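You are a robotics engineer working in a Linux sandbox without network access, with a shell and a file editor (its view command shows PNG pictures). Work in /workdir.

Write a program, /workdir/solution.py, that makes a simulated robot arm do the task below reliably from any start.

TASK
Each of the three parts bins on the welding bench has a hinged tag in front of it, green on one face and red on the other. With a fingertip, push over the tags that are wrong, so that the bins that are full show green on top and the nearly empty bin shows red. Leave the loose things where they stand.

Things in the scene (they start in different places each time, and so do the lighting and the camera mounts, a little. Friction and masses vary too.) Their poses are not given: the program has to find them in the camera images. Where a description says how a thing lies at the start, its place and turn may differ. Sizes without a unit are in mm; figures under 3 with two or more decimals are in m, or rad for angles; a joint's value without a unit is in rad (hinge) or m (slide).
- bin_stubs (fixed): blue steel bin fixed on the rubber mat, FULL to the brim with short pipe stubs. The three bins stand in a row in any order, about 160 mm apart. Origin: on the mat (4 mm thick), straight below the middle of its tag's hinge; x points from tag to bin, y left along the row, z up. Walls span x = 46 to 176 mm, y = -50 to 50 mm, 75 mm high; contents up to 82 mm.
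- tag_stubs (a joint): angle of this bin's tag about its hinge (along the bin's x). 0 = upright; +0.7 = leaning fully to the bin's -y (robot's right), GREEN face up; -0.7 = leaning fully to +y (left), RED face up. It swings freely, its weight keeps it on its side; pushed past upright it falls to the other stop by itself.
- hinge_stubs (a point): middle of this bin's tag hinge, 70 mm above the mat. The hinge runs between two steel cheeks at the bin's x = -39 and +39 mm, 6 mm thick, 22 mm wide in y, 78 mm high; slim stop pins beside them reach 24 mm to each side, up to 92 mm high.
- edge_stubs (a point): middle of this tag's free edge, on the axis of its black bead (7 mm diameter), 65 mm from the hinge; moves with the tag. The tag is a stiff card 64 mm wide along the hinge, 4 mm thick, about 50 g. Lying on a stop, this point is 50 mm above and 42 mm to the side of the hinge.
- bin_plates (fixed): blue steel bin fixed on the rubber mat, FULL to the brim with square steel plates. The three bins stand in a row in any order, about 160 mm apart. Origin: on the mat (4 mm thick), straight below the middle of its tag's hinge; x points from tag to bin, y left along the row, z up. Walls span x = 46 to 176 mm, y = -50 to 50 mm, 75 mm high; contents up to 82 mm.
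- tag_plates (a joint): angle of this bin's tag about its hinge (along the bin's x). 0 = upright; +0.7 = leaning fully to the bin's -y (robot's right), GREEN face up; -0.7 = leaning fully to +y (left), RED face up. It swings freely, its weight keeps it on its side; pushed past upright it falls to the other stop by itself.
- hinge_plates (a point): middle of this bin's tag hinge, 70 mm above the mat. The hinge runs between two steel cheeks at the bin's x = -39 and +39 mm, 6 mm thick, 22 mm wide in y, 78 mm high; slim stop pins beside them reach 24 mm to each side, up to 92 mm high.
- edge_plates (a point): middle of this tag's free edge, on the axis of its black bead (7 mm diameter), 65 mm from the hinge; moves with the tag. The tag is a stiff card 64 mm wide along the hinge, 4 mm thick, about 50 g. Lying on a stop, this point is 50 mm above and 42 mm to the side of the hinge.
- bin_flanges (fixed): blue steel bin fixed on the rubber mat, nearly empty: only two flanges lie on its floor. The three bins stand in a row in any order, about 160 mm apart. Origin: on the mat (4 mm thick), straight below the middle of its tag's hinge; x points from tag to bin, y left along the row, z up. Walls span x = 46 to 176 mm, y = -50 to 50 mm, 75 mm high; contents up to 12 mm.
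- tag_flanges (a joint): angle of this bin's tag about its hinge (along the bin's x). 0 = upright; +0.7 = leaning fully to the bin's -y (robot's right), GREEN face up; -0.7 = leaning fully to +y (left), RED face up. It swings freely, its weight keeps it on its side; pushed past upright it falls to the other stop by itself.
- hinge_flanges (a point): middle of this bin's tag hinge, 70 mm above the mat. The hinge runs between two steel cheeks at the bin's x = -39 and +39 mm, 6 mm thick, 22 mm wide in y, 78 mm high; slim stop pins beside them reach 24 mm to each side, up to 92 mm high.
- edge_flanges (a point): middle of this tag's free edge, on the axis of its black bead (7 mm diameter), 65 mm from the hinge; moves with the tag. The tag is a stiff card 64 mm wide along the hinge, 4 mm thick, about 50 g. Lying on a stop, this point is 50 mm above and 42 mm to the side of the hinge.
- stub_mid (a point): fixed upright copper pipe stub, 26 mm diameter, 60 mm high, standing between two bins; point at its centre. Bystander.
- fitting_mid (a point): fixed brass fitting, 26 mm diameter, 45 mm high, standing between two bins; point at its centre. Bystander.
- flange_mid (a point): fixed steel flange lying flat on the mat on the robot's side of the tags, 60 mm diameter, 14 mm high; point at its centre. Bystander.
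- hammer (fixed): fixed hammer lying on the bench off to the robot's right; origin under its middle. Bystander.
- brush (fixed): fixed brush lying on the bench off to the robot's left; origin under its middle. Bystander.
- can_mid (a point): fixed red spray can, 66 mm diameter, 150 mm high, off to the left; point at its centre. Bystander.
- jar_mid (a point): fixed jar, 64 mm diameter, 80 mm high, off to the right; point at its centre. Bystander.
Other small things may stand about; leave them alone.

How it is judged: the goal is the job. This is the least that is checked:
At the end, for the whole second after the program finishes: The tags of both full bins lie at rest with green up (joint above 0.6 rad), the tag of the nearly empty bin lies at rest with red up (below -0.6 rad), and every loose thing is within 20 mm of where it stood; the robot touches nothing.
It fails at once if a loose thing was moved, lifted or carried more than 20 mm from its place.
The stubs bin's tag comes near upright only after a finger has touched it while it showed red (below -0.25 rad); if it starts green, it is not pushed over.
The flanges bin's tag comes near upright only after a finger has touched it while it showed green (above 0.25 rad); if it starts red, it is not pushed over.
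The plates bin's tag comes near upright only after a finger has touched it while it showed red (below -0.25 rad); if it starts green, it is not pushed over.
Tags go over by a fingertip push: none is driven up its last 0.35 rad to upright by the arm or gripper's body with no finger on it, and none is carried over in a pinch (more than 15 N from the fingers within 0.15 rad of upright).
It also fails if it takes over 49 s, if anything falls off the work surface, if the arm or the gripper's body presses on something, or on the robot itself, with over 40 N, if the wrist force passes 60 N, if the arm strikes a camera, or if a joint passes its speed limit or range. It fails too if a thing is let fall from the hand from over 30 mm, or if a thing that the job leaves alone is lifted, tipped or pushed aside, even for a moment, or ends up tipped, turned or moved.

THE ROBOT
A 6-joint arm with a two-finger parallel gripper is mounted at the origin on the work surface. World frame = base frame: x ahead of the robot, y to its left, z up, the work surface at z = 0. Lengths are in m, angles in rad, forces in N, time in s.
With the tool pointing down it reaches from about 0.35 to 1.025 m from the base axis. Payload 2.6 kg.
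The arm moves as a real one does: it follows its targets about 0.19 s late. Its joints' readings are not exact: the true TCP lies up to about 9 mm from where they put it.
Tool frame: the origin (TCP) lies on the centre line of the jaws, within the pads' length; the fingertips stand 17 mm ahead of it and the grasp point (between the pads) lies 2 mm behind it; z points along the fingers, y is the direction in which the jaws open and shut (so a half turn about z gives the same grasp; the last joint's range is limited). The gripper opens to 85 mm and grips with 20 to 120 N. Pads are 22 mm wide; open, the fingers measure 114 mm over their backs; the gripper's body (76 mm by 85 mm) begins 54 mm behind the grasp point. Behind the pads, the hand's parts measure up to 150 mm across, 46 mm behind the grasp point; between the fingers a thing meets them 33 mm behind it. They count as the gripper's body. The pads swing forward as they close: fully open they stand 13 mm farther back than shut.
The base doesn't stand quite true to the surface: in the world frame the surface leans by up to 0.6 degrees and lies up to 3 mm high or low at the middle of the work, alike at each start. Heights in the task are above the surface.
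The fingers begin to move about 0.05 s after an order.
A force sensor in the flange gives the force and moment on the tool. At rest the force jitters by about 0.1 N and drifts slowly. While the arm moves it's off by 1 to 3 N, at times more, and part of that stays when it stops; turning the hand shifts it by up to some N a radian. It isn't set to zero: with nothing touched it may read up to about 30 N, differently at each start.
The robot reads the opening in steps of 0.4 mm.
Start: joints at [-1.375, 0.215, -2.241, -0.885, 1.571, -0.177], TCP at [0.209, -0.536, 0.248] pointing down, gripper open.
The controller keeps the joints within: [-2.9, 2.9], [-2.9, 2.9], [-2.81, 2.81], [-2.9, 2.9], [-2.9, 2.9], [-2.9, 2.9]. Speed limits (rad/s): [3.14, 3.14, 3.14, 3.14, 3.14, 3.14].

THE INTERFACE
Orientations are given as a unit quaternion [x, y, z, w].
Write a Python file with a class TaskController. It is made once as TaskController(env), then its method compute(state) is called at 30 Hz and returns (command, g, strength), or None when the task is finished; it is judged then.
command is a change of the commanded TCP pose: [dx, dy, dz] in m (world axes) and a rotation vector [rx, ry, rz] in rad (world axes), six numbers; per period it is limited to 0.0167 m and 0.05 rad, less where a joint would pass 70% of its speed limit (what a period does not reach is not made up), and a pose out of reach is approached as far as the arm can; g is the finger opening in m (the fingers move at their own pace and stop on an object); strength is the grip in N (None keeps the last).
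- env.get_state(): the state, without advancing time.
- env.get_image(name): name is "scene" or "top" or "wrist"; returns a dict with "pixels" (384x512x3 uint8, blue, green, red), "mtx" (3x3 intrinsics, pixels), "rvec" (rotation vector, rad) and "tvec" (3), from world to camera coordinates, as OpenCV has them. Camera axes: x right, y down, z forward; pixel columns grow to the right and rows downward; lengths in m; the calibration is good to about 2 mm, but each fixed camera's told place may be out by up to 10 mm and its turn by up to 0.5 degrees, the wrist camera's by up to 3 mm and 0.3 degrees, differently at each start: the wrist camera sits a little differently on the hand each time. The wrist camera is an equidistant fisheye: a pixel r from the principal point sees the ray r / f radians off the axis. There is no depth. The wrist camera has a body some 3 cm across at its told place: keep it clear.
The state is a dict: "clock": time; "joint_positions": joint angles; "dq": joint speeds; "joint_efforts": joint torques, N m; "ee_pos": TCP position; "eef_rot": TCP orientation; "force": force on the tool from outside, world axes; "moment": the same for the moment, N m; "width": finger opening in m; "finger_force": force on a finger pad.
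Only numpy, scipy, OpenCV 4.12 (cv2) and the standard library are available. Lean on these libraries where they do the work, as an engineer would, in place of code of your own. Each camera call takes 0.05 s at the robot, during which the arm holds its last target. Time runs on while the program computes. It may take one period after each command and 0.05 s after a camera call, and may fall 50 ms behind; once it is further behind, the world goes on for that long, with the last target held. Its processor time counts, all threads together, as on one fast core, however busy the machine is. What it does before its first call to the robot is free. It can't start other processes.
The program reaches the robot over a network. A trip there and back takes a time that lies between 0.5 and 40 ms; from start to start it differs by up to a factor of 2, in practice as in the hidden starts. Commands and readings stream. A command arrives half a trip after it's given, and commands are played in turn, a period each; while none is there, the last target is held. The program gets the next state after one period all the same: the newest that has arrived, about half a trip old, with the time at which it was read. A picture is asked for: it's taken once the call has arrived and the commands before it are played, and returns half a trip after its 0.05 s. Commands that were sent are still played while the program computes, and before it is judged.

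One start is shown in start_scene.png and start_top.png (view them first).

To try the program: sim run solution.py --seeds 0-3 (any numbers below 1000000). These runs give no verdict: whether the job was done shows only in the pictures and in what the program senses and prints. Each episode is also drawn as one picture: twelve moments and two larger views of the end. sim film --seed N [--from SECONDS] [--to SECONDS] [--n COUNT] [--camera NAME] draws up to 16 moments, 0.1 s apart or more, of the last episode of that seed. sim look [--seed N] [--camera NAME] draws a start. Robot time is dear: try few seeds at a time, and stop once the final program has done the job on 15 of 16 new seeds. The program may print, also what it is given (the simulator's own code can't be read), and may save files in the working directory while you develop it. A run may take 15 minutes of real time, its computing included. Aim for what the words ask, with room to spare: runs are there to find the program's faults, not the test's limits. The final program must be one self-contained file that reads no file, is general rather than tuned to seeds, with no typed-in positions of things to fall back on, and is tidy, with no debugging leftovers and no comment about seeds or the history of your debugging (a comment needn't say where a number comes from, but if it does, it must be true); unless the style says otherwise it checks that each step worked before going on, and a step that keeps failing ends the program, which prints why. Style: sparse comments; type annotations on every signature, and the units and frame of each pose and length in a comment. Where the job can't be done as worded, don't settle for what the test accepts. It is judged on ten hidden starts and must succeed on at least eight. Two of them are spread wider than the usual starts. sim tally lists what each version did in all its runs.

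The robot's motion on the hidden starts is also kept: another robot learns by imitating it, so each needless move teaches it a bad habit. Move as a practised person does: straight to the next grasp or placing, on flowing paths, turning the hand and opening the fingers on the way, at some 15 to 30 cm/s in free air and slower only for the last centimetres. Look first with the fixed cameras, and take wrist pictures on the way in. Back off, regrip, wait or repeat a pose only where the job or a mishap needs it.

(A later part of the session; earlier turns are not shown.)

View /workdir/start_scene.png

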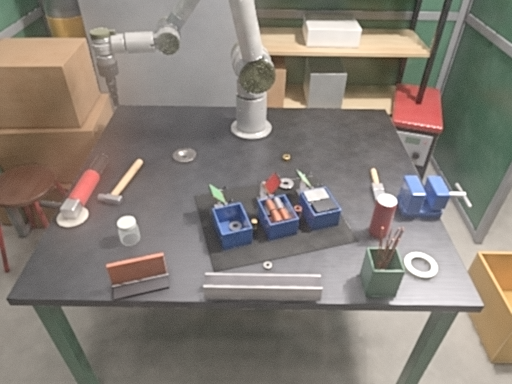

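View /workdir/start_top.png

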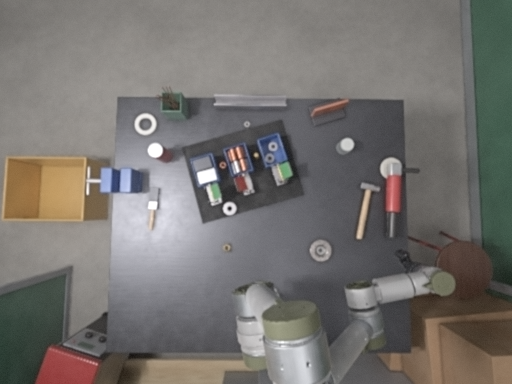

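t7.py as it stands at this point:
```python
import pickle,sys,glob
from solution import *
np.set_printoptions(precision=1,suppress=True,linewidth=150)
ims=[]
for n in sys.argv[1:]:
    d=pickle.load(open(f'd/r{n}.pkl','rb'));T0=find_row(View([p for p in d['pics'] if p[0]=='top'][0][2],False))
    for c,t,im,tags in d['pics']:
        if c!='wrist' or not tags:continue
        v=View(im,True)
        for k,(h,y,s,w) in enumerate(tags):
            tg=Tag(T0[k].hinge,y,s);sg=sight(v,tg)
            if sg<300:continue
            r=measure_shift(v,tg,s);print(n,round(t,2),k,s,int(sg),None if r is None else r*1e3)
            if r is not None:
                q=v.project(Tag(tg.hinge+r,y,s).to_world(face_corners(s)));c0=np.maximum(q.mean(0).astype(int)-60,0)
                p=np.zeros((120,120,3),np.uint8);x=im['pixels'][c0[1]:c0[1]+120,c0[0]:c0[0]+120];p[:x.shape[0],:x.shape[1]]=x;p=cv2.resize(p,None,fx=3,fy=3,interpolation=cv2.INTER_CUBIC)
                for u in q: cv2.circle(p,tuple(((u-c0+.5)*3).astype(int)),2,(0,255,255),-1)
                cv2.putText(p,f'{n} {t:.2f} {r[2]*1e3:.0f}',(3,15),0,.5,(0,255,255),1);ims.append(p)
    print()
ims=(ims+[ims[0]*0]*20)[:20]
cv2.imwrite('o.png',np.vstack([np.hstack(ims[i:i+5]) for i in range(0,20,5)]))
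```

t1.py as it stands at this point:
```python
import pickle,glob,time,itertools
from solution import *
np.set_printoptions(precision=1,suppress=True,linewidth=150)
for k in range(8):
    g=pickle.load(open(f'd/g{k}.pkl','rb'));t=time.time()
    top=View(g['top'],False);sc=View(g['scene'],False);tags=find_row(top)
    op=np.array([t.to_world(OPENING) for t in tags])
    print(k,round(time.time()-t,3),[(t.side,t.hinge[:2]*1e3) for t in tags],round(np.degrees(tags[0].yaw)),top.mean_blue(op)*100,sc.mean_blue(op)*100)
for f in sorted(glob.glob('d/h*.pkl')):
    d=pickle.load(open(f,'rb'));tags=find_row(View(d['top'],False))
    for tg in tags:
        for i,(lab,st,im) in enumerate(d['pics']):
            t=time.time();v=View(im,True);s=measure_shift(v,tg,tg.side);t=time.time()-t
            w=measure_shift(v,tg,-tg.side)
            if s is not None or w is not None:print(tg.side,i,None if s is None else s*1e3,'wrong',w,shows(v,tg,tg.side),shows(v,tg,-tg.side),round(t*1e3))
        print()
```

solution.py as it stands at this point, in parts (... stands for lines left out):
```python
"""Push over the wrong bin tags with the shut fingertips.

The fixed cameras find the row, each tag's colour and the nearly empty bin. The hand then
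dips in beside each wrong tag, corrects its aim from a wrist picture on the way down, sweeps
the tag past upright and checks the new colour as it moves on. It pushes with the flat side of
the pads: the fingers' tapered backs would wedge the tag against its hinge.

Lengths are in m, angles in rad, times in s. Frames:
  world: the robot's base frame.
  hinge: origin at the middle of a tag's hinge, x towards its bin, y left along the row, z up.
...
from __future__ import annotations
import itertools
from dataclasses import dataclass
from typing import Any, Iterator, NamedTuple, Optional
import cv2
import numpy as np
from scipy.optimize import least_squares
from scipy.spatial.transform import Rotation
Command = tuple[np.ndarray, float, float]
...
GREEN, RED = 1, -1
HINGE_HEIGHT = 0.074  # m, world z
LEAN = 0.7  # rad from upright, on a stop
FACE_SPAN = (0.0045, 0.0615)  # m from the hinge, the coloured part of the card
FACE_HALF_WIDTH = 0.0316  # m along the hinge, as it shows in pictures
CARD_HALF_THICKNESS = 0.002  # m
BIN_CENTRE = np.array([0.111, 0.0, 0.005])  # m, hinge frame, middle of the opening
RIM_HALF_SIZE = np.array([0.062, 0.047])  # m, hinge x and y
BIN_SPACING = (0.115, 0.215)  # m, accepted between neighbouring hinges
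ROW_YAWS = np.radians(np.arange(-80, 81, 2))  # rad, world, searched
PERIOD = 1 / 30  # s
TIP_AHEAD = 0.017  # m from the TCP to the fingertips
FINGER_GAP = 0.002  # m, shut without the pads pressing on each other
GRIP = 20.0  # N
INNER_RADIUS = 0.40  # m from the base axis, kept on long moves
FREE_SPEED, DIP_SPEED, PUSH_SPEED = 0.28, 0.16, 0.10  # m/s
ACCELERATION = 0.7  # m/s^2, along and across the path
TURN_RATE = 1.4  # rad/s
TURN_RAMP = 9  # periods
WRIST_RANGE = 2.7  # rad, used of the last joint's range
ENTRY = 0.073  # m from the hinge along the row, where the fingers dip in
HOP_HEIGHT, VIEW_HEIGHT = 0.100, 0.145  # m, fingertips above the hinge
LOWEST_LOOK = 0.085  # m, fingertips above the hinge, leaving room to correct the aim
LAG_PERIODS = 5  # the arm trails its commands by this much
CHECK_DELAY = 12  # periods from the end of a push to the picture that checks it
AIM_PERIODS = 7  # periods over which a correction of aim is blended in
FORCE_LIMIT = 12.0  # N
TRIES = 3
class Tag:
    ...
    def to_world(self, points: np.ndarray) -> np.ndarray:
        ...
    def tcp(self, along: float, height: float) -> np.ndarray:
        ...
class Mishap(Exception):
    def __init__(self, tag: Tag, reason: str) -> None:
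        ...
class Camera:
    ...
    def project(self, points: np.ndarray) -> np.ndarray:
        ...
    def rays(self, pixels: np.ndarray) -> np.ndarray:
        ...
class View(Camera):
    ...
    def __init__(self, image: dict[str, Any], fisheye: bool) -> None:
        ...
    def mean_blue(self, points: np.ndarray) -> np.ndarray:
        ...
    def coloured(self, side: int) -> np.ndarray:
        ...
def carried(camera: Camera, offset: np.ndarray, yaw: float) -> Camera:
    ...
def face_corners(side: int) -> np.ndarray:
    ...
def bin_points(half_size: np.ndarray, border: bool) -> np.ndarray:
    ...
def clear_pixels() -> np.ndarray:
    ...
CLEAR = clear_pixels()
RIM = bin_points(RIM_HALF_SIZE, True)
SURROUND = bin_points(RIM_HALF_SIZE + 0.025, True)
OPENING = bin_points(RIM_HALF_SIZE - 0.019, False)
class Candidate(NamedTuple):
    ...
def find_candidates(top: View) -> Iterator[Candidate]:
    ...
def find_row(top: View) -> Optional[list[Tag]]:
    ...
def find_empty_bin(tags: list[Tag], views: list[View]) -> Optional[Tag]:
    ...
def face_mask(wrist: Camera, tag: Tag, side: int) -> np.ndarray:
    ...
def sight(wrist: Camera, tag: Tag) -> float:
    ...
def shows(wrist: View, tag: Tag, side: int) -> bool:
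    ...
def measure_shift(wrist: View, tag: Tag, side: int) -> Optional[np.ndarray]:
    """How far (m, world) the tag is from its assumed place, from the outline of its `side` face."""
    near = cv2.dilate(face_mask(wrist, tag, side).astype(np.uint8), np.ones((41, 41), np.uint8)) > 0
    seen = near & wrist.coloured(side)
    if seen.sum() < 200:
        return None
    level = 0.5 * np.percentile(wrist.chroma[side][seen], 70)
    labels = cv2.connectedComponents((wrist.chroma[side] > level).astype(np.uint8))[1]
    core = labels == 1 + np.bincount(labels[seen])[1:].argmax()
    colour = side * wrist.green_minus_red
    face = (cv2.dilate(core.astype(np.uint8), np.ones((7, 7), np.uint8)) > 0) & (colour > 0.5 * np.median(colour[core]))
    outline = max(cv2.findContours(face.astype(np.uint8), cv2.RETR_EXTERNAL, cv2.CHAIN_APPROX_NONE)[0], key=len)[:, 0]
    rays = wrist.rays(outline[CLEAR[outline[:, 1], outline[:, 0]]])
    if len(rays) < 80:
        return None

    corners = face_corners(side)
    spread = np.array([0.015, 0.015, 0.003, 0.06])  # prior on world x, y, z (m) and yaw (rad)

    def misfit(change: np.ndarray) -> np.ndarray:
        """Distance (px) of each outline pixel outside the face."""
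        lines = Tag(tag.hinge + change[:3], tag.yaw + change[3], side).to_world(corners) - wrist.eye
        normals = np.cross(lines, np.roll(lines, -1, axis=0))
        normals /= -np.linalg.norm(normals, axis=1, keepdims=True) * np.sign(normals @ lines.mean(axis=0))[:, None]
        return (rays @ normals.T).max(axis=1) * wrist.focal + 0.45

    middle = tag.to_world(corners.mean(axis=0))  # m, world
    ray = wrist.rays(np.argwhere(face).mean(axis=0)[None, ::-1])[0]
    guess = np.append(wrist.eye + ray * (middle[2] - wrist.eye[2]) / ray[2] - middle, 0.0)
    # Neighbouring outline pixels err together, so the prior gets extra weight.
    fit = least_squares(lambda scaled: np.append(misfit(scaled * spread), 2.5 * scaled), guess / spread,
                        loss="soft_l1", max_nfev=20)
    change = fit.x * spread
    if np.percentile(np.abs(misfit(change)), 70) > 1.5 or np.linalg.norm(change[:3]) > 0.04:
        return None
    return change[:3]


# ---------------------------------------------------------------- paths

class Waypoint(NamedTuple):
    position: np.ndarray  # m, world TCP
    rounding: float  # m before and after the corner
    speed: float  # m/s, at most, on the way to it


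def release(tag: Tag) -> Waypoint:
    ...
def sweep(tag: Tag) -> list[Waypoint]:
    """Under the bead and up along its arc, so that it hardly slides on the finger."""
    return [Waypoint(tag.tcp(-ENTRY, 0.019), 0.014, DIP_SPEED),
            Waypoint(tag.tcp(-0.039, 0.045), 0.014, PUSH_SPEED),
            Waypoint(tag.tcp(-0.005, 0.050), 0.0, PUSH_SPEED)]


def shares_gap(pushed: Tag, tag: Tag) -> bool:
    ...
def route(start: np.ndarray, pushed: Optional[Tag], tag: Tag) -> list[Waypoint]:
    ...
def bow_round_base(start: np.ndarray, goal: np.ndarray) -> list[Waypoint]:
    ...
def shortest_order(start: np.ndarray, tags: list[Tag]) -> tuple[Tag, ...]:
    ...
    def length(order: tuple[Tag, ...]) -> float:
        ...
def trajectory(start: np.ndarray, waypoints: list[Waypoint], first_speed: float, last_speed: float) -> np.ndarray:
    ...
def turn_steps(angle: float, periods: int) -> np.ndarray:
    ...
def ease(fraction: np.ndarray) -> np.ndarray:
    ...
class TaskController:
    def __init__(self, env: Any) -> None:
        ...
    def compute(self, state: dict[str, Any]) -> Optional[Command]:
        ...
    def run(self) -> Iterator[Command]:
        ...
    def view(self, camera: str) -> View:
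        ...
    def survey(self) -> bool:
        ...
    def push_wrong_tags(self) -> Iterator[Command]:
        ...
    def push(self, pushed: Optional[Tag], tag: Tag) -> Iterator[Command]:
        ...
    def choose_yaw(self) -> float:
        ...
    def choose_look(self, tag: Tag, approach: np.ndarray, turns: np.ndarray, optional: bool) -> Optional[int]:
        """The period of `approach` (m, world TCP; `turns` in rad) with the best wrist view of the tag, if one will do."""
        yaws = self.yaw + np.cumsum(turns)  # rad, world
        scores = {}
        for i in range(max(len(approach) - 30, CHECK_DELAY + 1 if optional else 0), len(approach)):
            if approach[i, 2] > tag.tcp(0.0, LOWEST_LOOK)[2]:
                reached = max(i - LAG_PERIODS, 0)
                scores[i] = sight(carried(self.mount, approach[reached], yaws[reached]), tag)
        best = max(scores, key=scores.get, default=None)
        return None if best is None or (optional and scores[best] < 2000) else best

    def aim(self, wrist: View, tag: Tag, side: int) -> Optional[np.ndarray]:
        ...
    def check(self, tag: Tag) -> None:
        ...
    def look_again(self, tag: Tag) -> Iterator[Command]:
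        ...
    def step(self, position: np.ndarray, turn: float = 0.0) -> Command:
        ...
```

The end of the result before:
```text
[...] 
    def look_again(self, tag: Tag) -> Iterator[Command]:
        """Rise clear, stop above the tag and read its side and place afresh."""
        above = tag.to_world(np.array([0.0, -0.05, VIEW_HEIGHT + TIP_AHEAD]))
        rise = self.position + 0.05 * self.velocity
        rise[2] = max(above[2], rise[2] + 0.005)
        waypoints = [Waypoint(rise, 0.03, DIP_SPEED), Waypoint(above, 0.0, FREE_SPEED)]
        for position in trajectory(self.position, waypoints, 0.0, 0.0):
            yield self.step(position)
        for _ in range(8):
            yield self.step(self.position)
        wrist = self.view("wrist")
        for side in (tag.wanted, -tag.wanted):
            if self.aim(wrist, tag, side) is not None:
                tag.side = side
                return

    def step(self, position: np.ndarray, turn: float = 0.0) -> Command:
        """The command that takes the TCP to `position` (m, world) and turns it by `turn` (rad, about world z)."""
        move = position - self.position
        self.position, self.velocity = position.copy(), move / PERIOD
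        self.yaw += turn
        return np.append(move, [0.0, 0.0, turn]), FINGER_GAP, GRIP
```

```bash
cd /workdir; python3 - <<'E'
s=open('solution.py').read()
def rep(a,b):
    global s
    assert s.count(a)==1,a
    s=s.replace(a,b)
rep('''    spread = np.array([0.015, 0.015, 0.003, 0.06])  # prior on world x, y, z (m) and yaw (rad)
''','')
rep('"""Distance (px) of each outline pixel outside the face."""','"""Distance (px) of each outline pixel outside the face, after a change of world x, y, z (m) and yaw."""')
a=s.index('    # Neighbouring outline');b=s.index('\n\n# ---------------------------------------------------------------- paths')
s=s[:a]+'''    fit = least_squares(misfit, guess, x_scale=[0.01, 0.01, 0.01, 0.1], loss="soft_l1", max_nfev=20)
    # Range from apparent size is no surer than the height already assumed, so meet it halfway.
    shift = fit.x[:3] - 0.5 * fit.x[2] * ray / ray[2]
    return shift if np.percentile(np.abs(fit.fun), 70) < 1.5 and np.linalg.norm(shift) < 0.04 else None
'''+s[b:]
rep('wrist picture on the way down','wrist picture on the way in')
rep('"""Under the bead and up along its arc, so that it hardly slides on the finger."""','"""Down beside the bead, then up along its arc so that friction cannot jam the tag."""')
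rep('"""The period of `approach` (m, world TCP; `turns` in rad) with the best wrist view of the tag, if one will do."""','"""The period of `approach` (m, world TCP; `turns` in rad) with the best wrist view of the tag, if any."""')
open('solution.py','w').write(s)
E
python3 t7.py 32755 12889 833 15376 42395 36284; python3 t1.py | tail -32 | cut -c1-70; sim run solution.py --seeds 200-207
```

```text
32755 2.21 0 1 2932 [-14.   19.7   4.5]
32755 2.21 1 -1 1227 [-10.1  11.5  -2.4]
32755 4.33 1 1 703 None
32755 4.33 2 1 1085 [-8.5 10.7 -1.4]
32755 5.66 1 -1 3035 [-9.1  8.5 -0. ]
32755 5.66 1 -1 3050 [-9.2  8.5 -0.2]
32755 8.24 1 1 789 [-10.1  11.   -0.6]
32755 8.24 2 1 442 None
32755 10.27 2 -1 931 [-10.1  11.2   0.2]

12889 2.88 1 1 3115 [-2.  16.1 -2.6]
12889 4.72 1 -1 1379 [-3.3 17.2  0.7]
12889 4.72 2 -1 595 [0.5 9.  0.4]
12889 5.12 2 -1 5569 [-0.8 10.6  2.5]
12889 7.67 2 1 1494 [-2.5 12.1 -2.7]

833 2.11 0 -1 1616 [ 5.5  8.8 -1.6]
833 4.47 0 1 1253 [ 7.2  9.4 -2. ]
833 5.62 2 1 4296 [ 6.3  7.5 -2.2]
833 7.62 2 -1 1596 [ 5.8  7.7 -1. ]

15376 2.01 0 -1 1412 [-0.1  7.2 -0.4]
15376 4.47 0 1 1028 [ 1.9 11.2 -2.4]
15376 4.47 1 1 574 None
15376 6.47 1 -1 1548 [ 3.1 12.2 -2.6]
15376 6.47 2 1 3471 [ 4.3  8.9 -2.3]

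42395 2.28 0 -1 1405 [-13.2 -11.3  -0.9]
42395 4.67 0 1 1764 [-11.5  -8.5  -0.6]
42395 6.71 1 -1 2963 [-11.8  -7.5  -0.3]
42395 6.71 2 1 2738 [-15.9  -9.5  -1.1]

36284 2.25 1 -1 2981 [-13.3  -2.5   0.1]
36284 4.44 1 1 1788 [-11.   -1.   -1.1]
36284 6.47 2 -1 2916 [-10.   -0.1  -0.6]

7 0.014 [(-1, array([ 466.3, -188.1])), (1, array([470.1, -31.1])), (1
1 2 [-6.3  3.8 -1.1] wrong None True False 8
1 3 [-6.   3.1  0.1] wrong None True False 7
1 4 [-5.5  3.6  1.1] wrong None True False 8
1 5 [-3.9  5.4 -0. ] wrong None True False 8
1 6 [-3.5  5.8 -0.8] wrong None True False 9

-1 2 [-12.8  -3.9   1.8] wrong None True False 8
-1 3 [-12.5  -3.5   1.1] wrong None True False 6
-1 4 [-12.1  -3.3   0.2] wrong None True False 8
-1 5 [-10.7  -3.1   0.6] wrong None True False 7
-1 6 [-9.3 -2.4 -0.1] wrong None True False 8

1 6 [-10.   -1.6  -1.9] wrong None True False 8
1 7 [-8.1  0.  -0.2] wrong None True False 7

1 1 [ 1.2 -6.2 -1.4] wrong None True False 9
1 2 [ 1.2 -7.2  0.4] wrong None True False 7
1 3 [ 1.6 -6.9 -1. ] wrong None True False 7
1 4 [ 1.6 -6.   0.4] wrong None True False 7
1 5 [ 1.2 -3.1  0.4] wrong None True False 7
1 6 [ 1.3 -1.4  0.6] wrong None True False 7

1 4 [ 1.4 -5.5 -3.2] wrong None False False 7
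1 5 [ 1.1 -6.2  0.5] wrong None True False 7
1 6 [ 1.2 -4.9  0. ] wrong None True False 7
1 7 [ 1.3 -3.8 -0.4] wrong None True False 7

-1 5 [ -0.  -13.5  -0.1] wrong None True False 8
-1 6 [  0.2 -12.6  -0.8] wrong None True False 7
-1 7 [  0.8 -11.2   0.4] wrong None True False 6

seed 200: ran (8.61 s)
  peaks (forces smoothed over 0.04 s; joint_speed as a share of its limit): {'wrist_N': 1.65, 'joint_speed': 0.34}
  printed:
    All tags are right.
seed 201: ran (8.89 s)
  peaks (forces smoothed over 0.04 s; joint_speed as a share of its limit): {'wrist_N': 1.7, 'joint_speed': 0.32}
  printed:
    All tags are right.
seed 202: ran (8.47 s)
  peaks (forces smoothed over 0.04 s; joint_speed as a share of its limit): {'wrist_N': 1.82, 'joint_speed': 0.32}
  printed:
    All tags are right.
seed 203: ran (7.87 s)
  peaks (forces smoothed over 0.04 s; joint_speed as a share of its limit): {'wrist_N': 1.57, 'joint_speed': 0.27}
  printed:
    All tags are right.
seed 204: ran (8.67 s)
  peaks (forces smoothed over 0.04 s; joint_speed as a share of its limit): {'wrist_N': 2.21, 'joint_speed': 0.3}
  printed:
    All tags are right.
seed 205: ran (8.47 s)
  peaks (forces smoothed over 0.04 s; joint_speed as a share of its limit): {'wrist_N': 1.83, 'joint_speed': 0.31}
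  printed:
    All tags are right.
seed 206: ran (8.82 s)
  peaks (forces smoothed over 0.04 s; joint_speed as a share of its limit): {'wrist_N': 1.59, 'joint_speed': 0.35}
  printed:
    All tags are right.
seed 207: ran (8.57 s)
  peaks (forces smoothed over 0.04 s; joint_speed as a share of its limit): {'wrist_N': 1.52, 'joint_speed': 0.32}
  printed:
    All tags are right.
seed 200 drawn, picture: /workdir/pics/film_31_200.png
seed 201 drawn, picture: /workdir/pics/film_31_201.png
seed 202 drawn, picture: /workdir/pics/film_31_202.png
seed 203 drawn, picture: /workdir/pics/film_31_203.png
seed 204 drawn, picture: /workdir/pics/film_31_204.png
seed 205 drawn, picture: /workdir/pics/film_31_205.png
seed 206 drawn, picture: /workdir/pics/film_31_206.png
seed 207 drawn, picture: /workdir/pics/film_31_207.png
8 run
```

```bash
cd /workdir; sim run solution.py --seeds 208-215 | grep -v drawn; cat > m.py <<'E'
import cv2,glob,numpy as np
for j,r in enumerate((range(200,208),range(208,216))):
    ims=[]
    for s in r:
        p=cv2.imread(glob.glob(f'pics/film_*_{s}.png')[0])
        a=cv2.resize(p[790:990,790:1030],None,fx=2,fy=2,interpolation=cv2.INTER_CUBIC)
        w=cv2.resize(p[675:,:600],(533,400));q=np.hstack([w,a]);cv2.putText(q,str(s),(5,45),0,.8,(0,255,255),2);ims.append(q)
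    cv2.imwrite(f'm{j}.png',np.vstack([np.hstack(ims[i:i+2]) for i in range(0,8,2)]))
E
python3 m.py; sim tally
```

View /workdir/m0.png

View /workdir/m1.png

```text
seed 208: ran (8.98 s)
  peaks (forces smoothed over 0.04 s; joint_speed as a share of its limit): {'wrist_N': 1.77, 'joint_speed': 0.34}
  printed:
    All tags are right.
seed 209: ran (8.91 s)
  peaks (forces smoothed over 0.04 s; joint_speed as a share of its limit): {'wrist_N': 1.6, 'joint_speed': 0.32}
  printed:
    All tags are right.
seed 210: ran (8.54 s)
  peaks (forces smoothed over 0.04 s; joint_speed as a share of its limit): {'wrist_N': 2.44, 'joint_speed': 0.31}
  printed:
    All tags are right.
seed 211: ran (8.47 s)
  peaks (forces smoothed over 0.04 s; joint_speed as a share of its limit): {'wrist_N': 1.66, 'joint_speed': 0.3}
  printed:
    All tags are right.
seed 212: ran (7.67 s)
  peaks (forces smoothed over 0.04 s; joint_speed as a share of its limit): {'wrist_N': 1.54, 'joint_speed': 0.33}
  printed:
    All tags are right.
seed 213: ran (7.87 s)
  peaks (forces smoothed over 0.04 s; joint_speed as a share of its limit): {'wrist_N': 1.56, 'joint_speed': 0.28}
  printed:
    All tags are right.
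seed 214: ran (8.92 s)
  peaks (forces smoothed over 0.04 s; joint_speed as a share of its limit): {'wrist_N': 1.79, 'joint_speed': 0.25}
  printed:
    All tags are right.
seed 215: ran (8.82 s)
  peaks (forces smoothed over 0.04 s; joint_speed as a share of its limit): {'wrist_N': 1.65, 'joint_speed': 0.31}
  printed:
    All tags are right.
8 run
version 1, grab.py: 8 runs, on seeds 0-7; peak wrist force 0 N, highest fall 0 mm, largest shift of a thing to be left alone 0 mm
version 2, hover.py: 2 runs, on seeds 0-1; peak wrist force 2 N, highest fall 0 mm, largest shift of a thing to be left alone 0 mm
version 3, dbg.py: 4 runs, on seeds 0-3; peak wrist force 27 N, highest fall 0 mm, largest shift of a thing to be left alone 0 mm
version 4, dbg.py: 4 runs, on seeds 0-3; peak wrist force 2 N, highest fall 0 mm, largest shift of a thing to be left alone 0 mm
version 5, dbg.py: 4 runs, on seeds 105,122,134-135; peak wrist force 2 N, highest fall 0 mm, largest shift of a thing to be left alone 0 mm
version 6, miss.py: 1 runs, on seeds 132; peak wrist force 2 N, highest fall 0 mm, largest shift of a thing to be left alone 0 mm
version 7, solution.py as it stands: 16 runs, on seeds 200-215; peak wrist force 2 N, highest fall 0 mm, largest shift of a thing to be left alone 0 mm
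```

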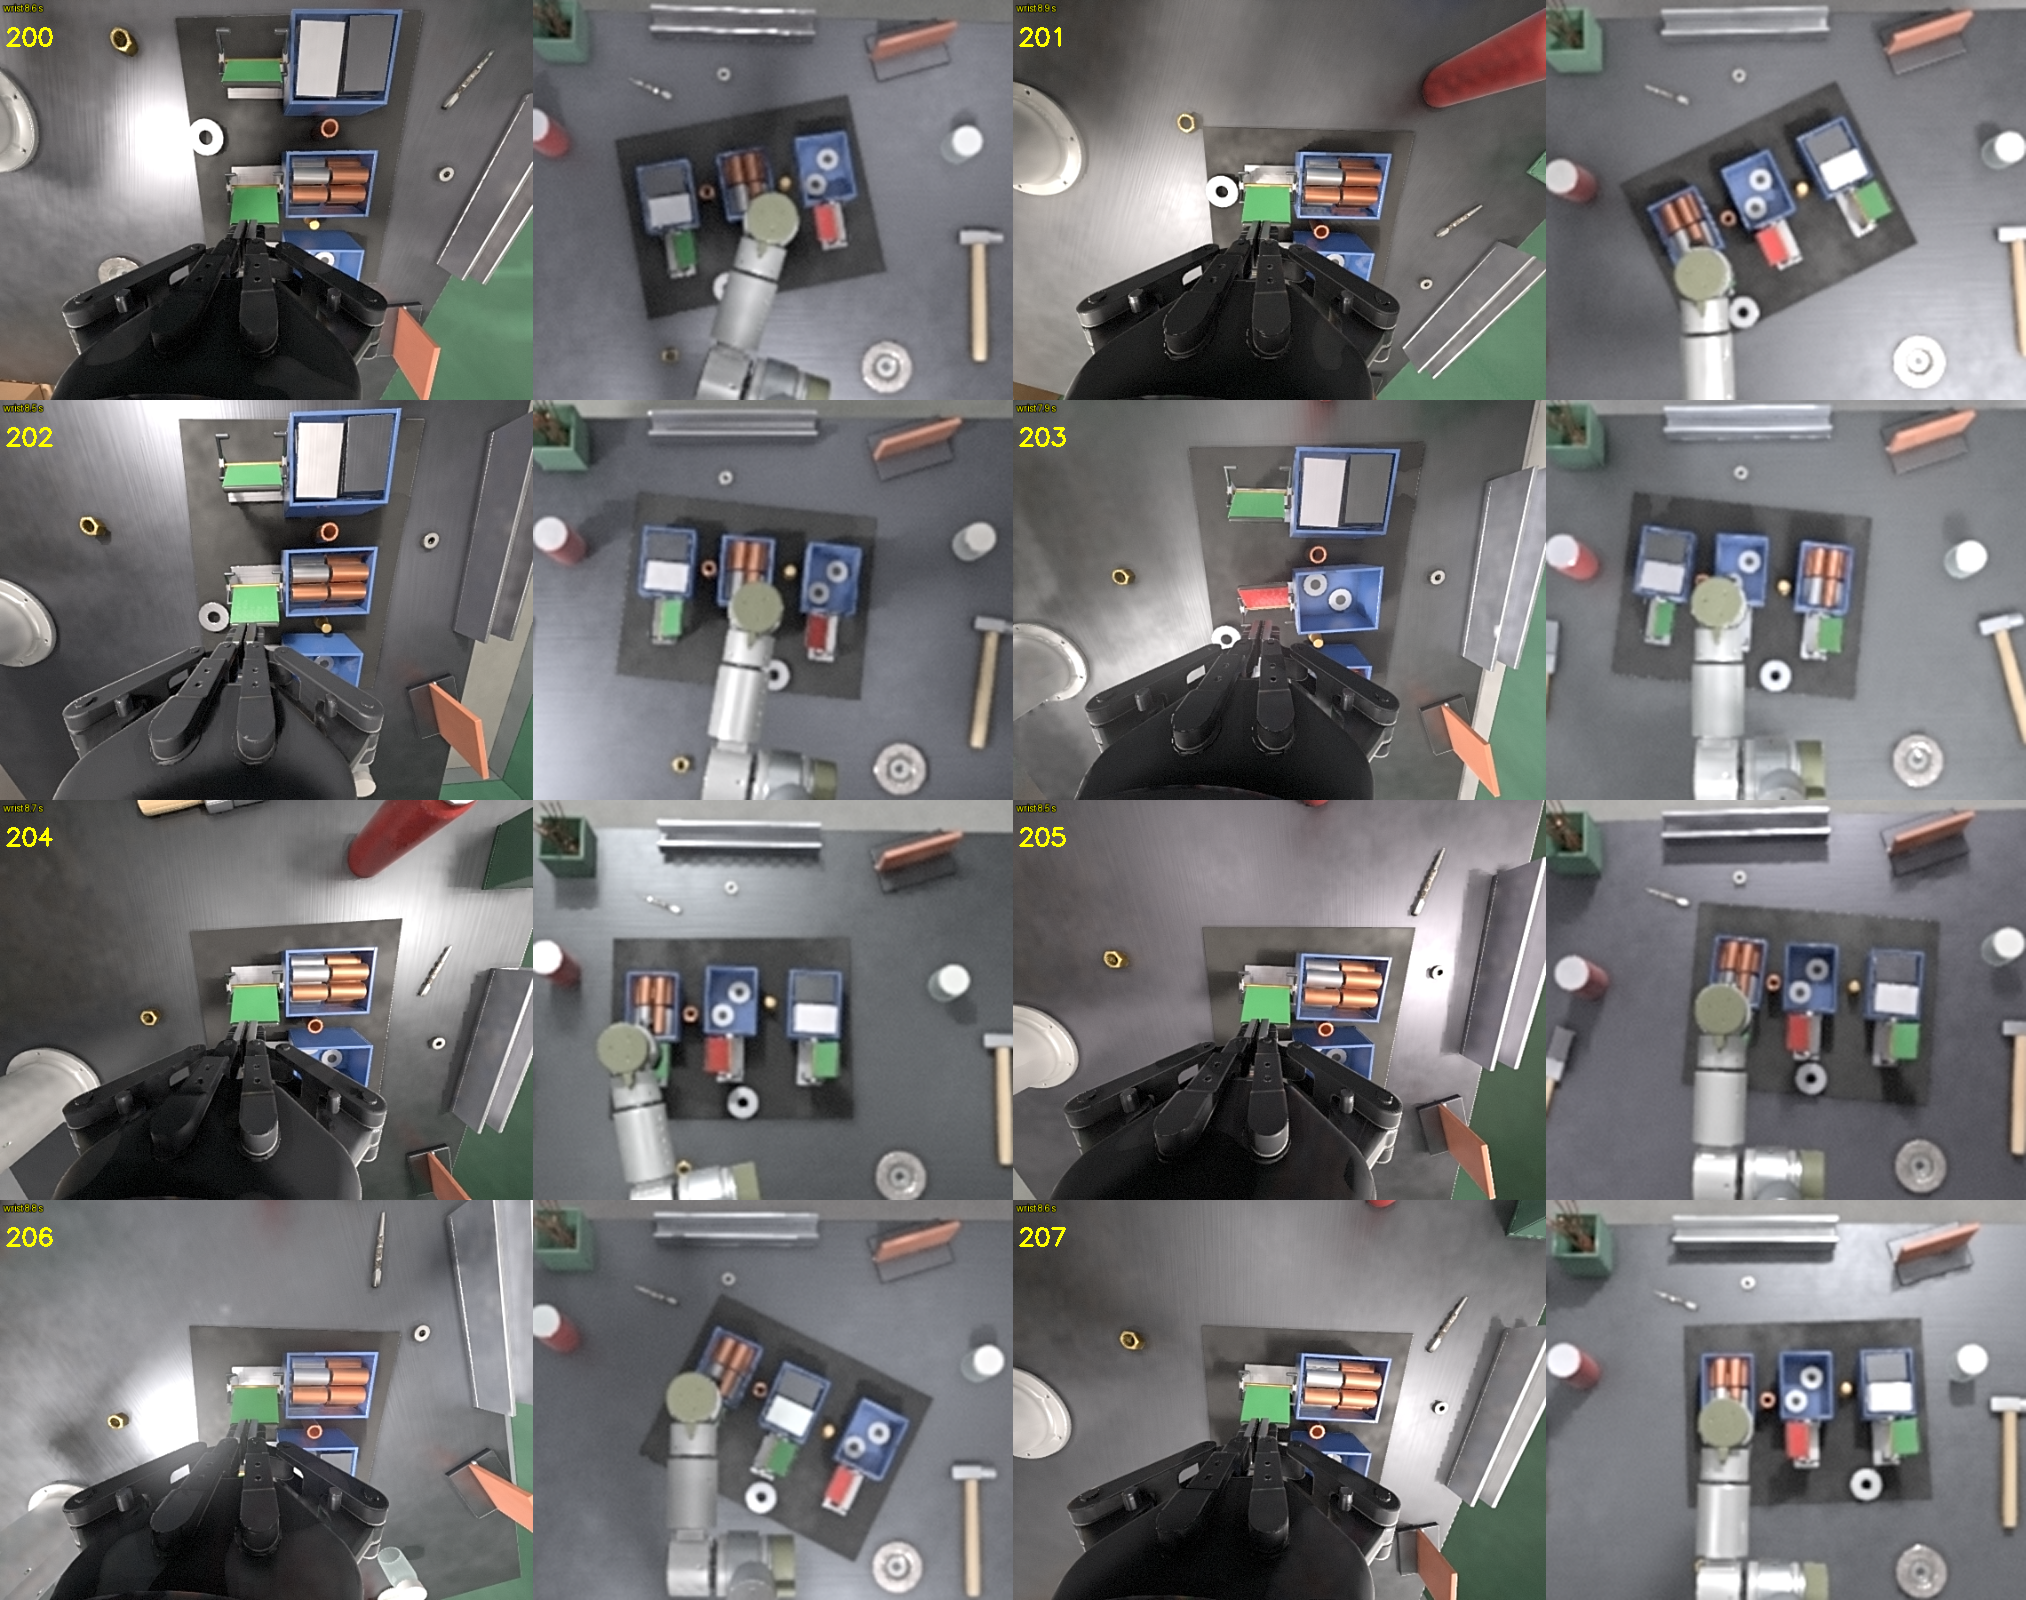

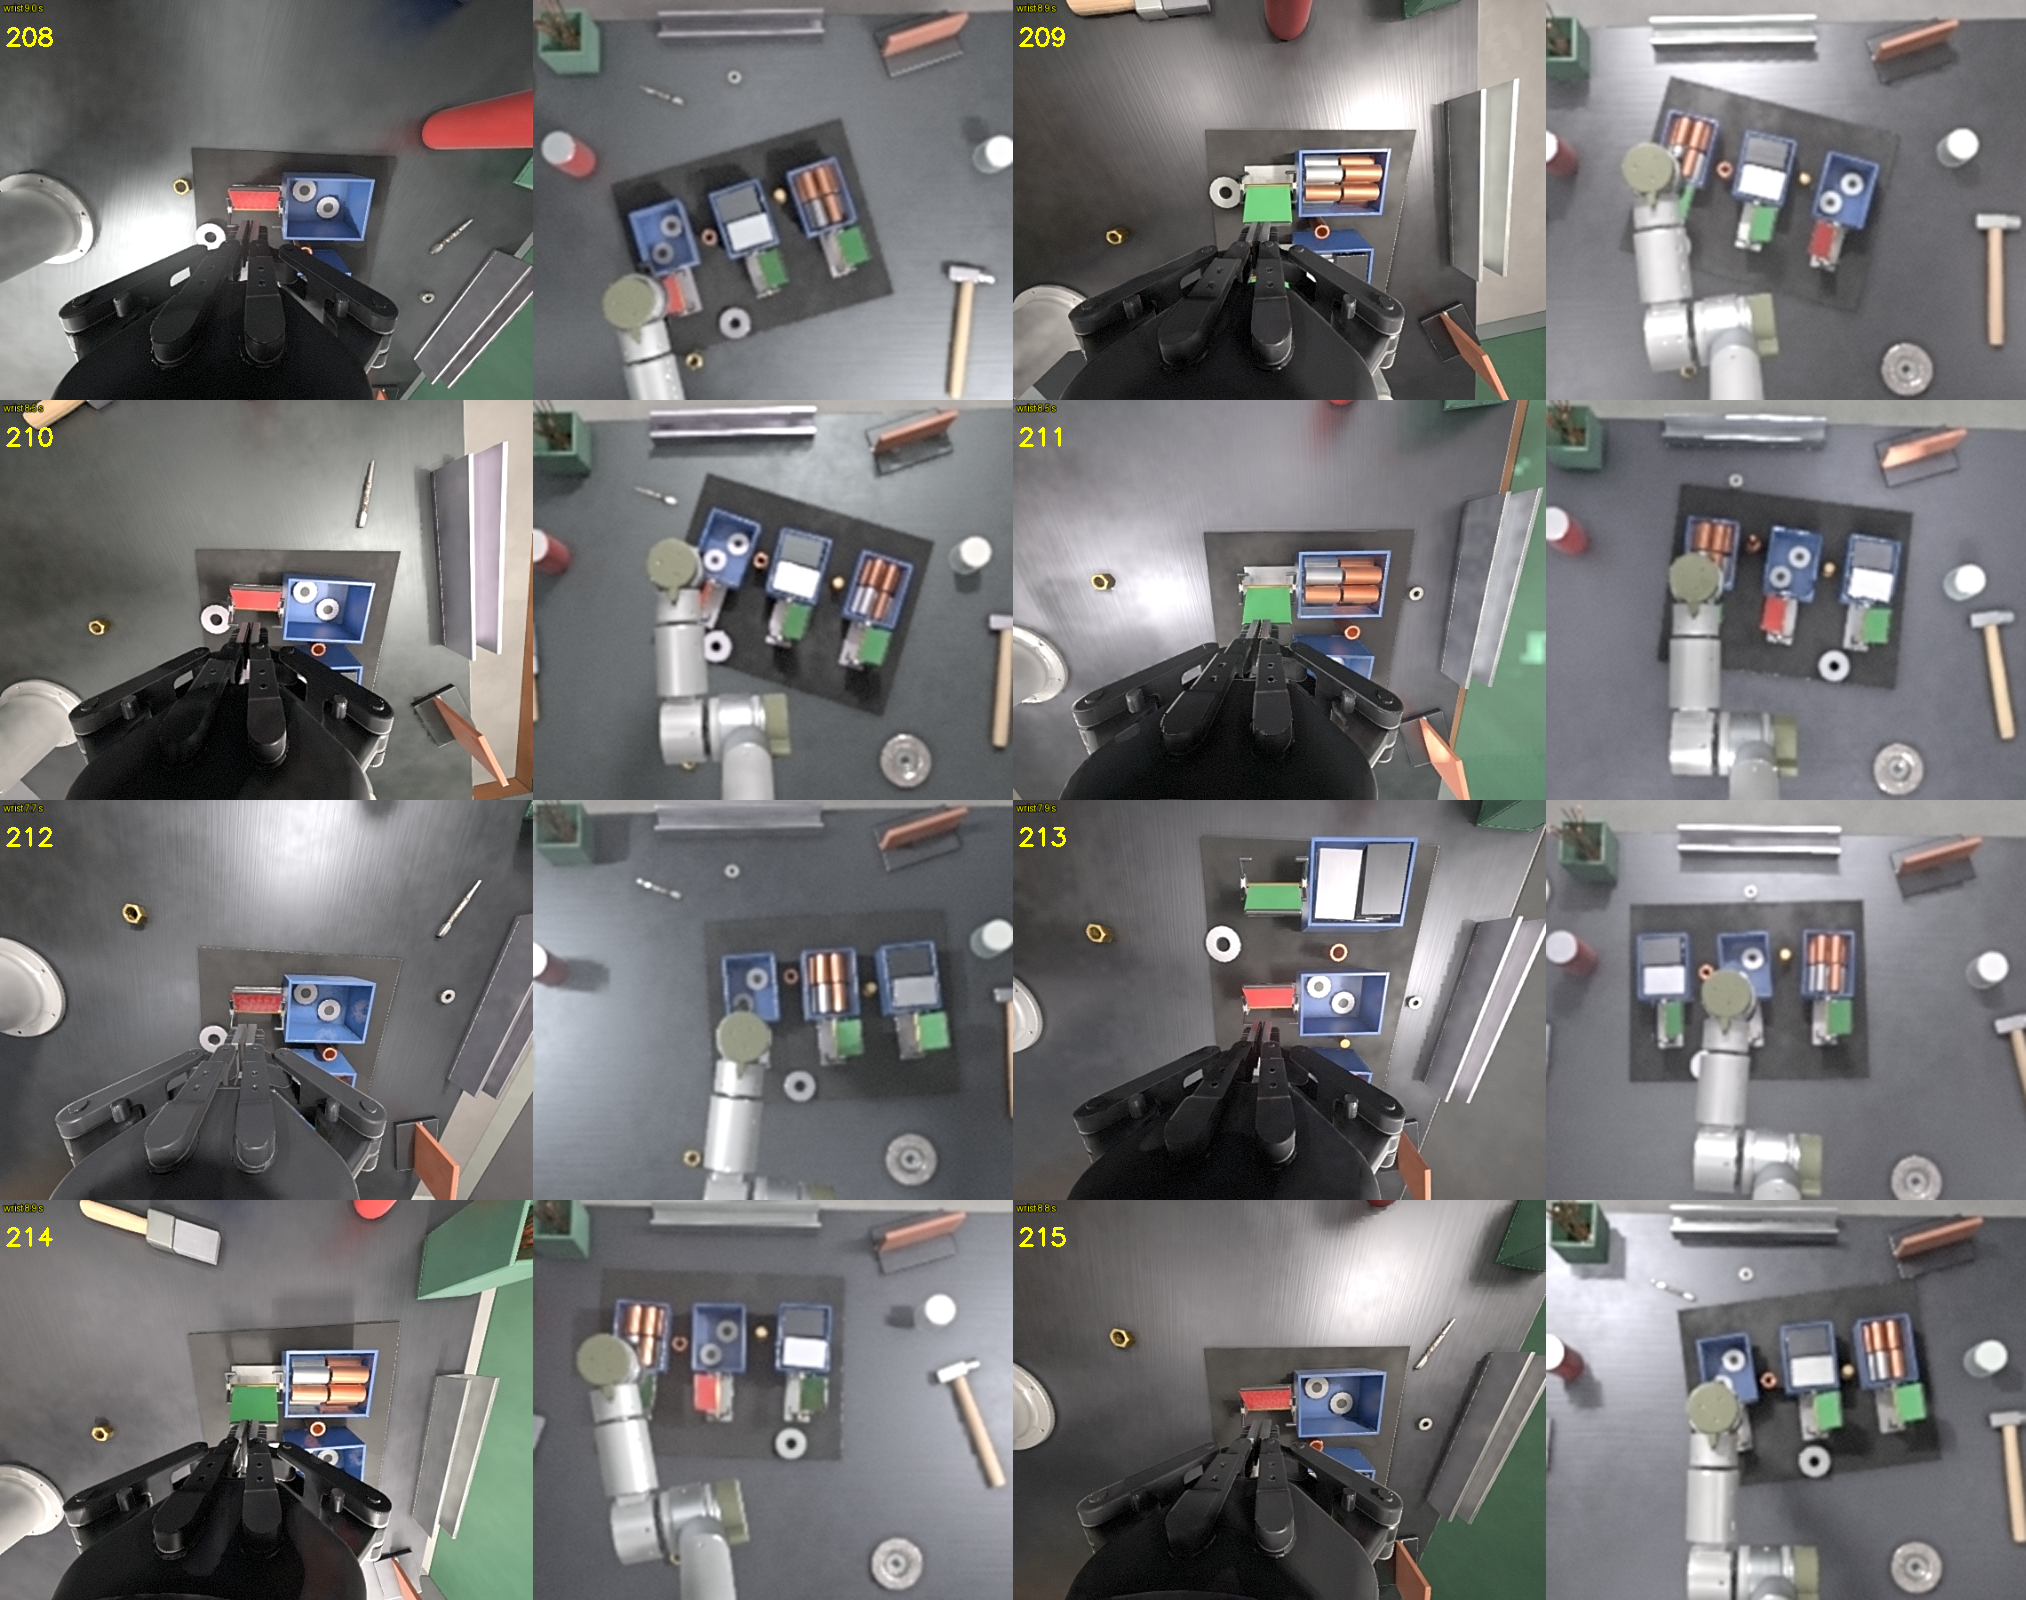

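```bash
cd /workdir; p=$(sim film --seed 213 --from 5.5 --to 7.0 --n 16 --camera wrist | awk '{print $2}'); cp $p o.png
```

View /workdir/o.png

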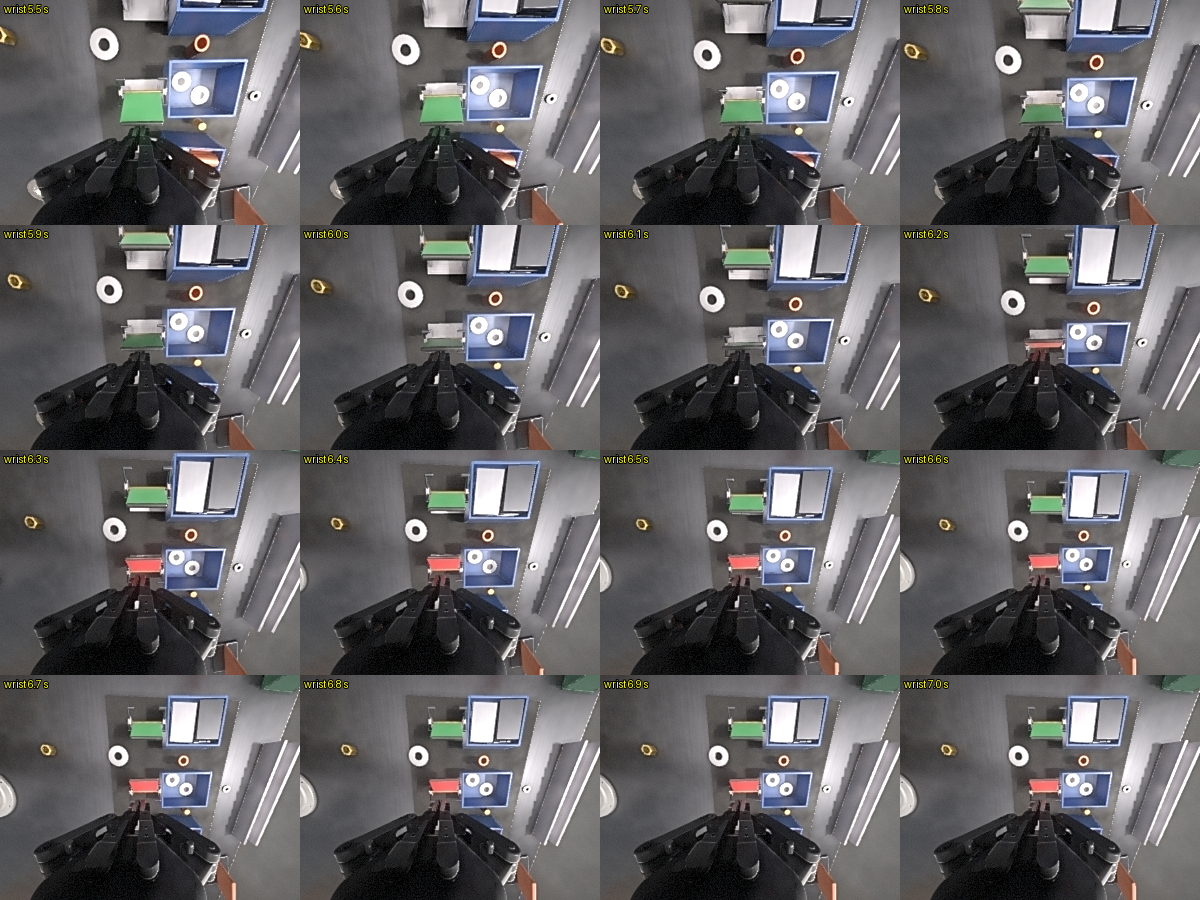

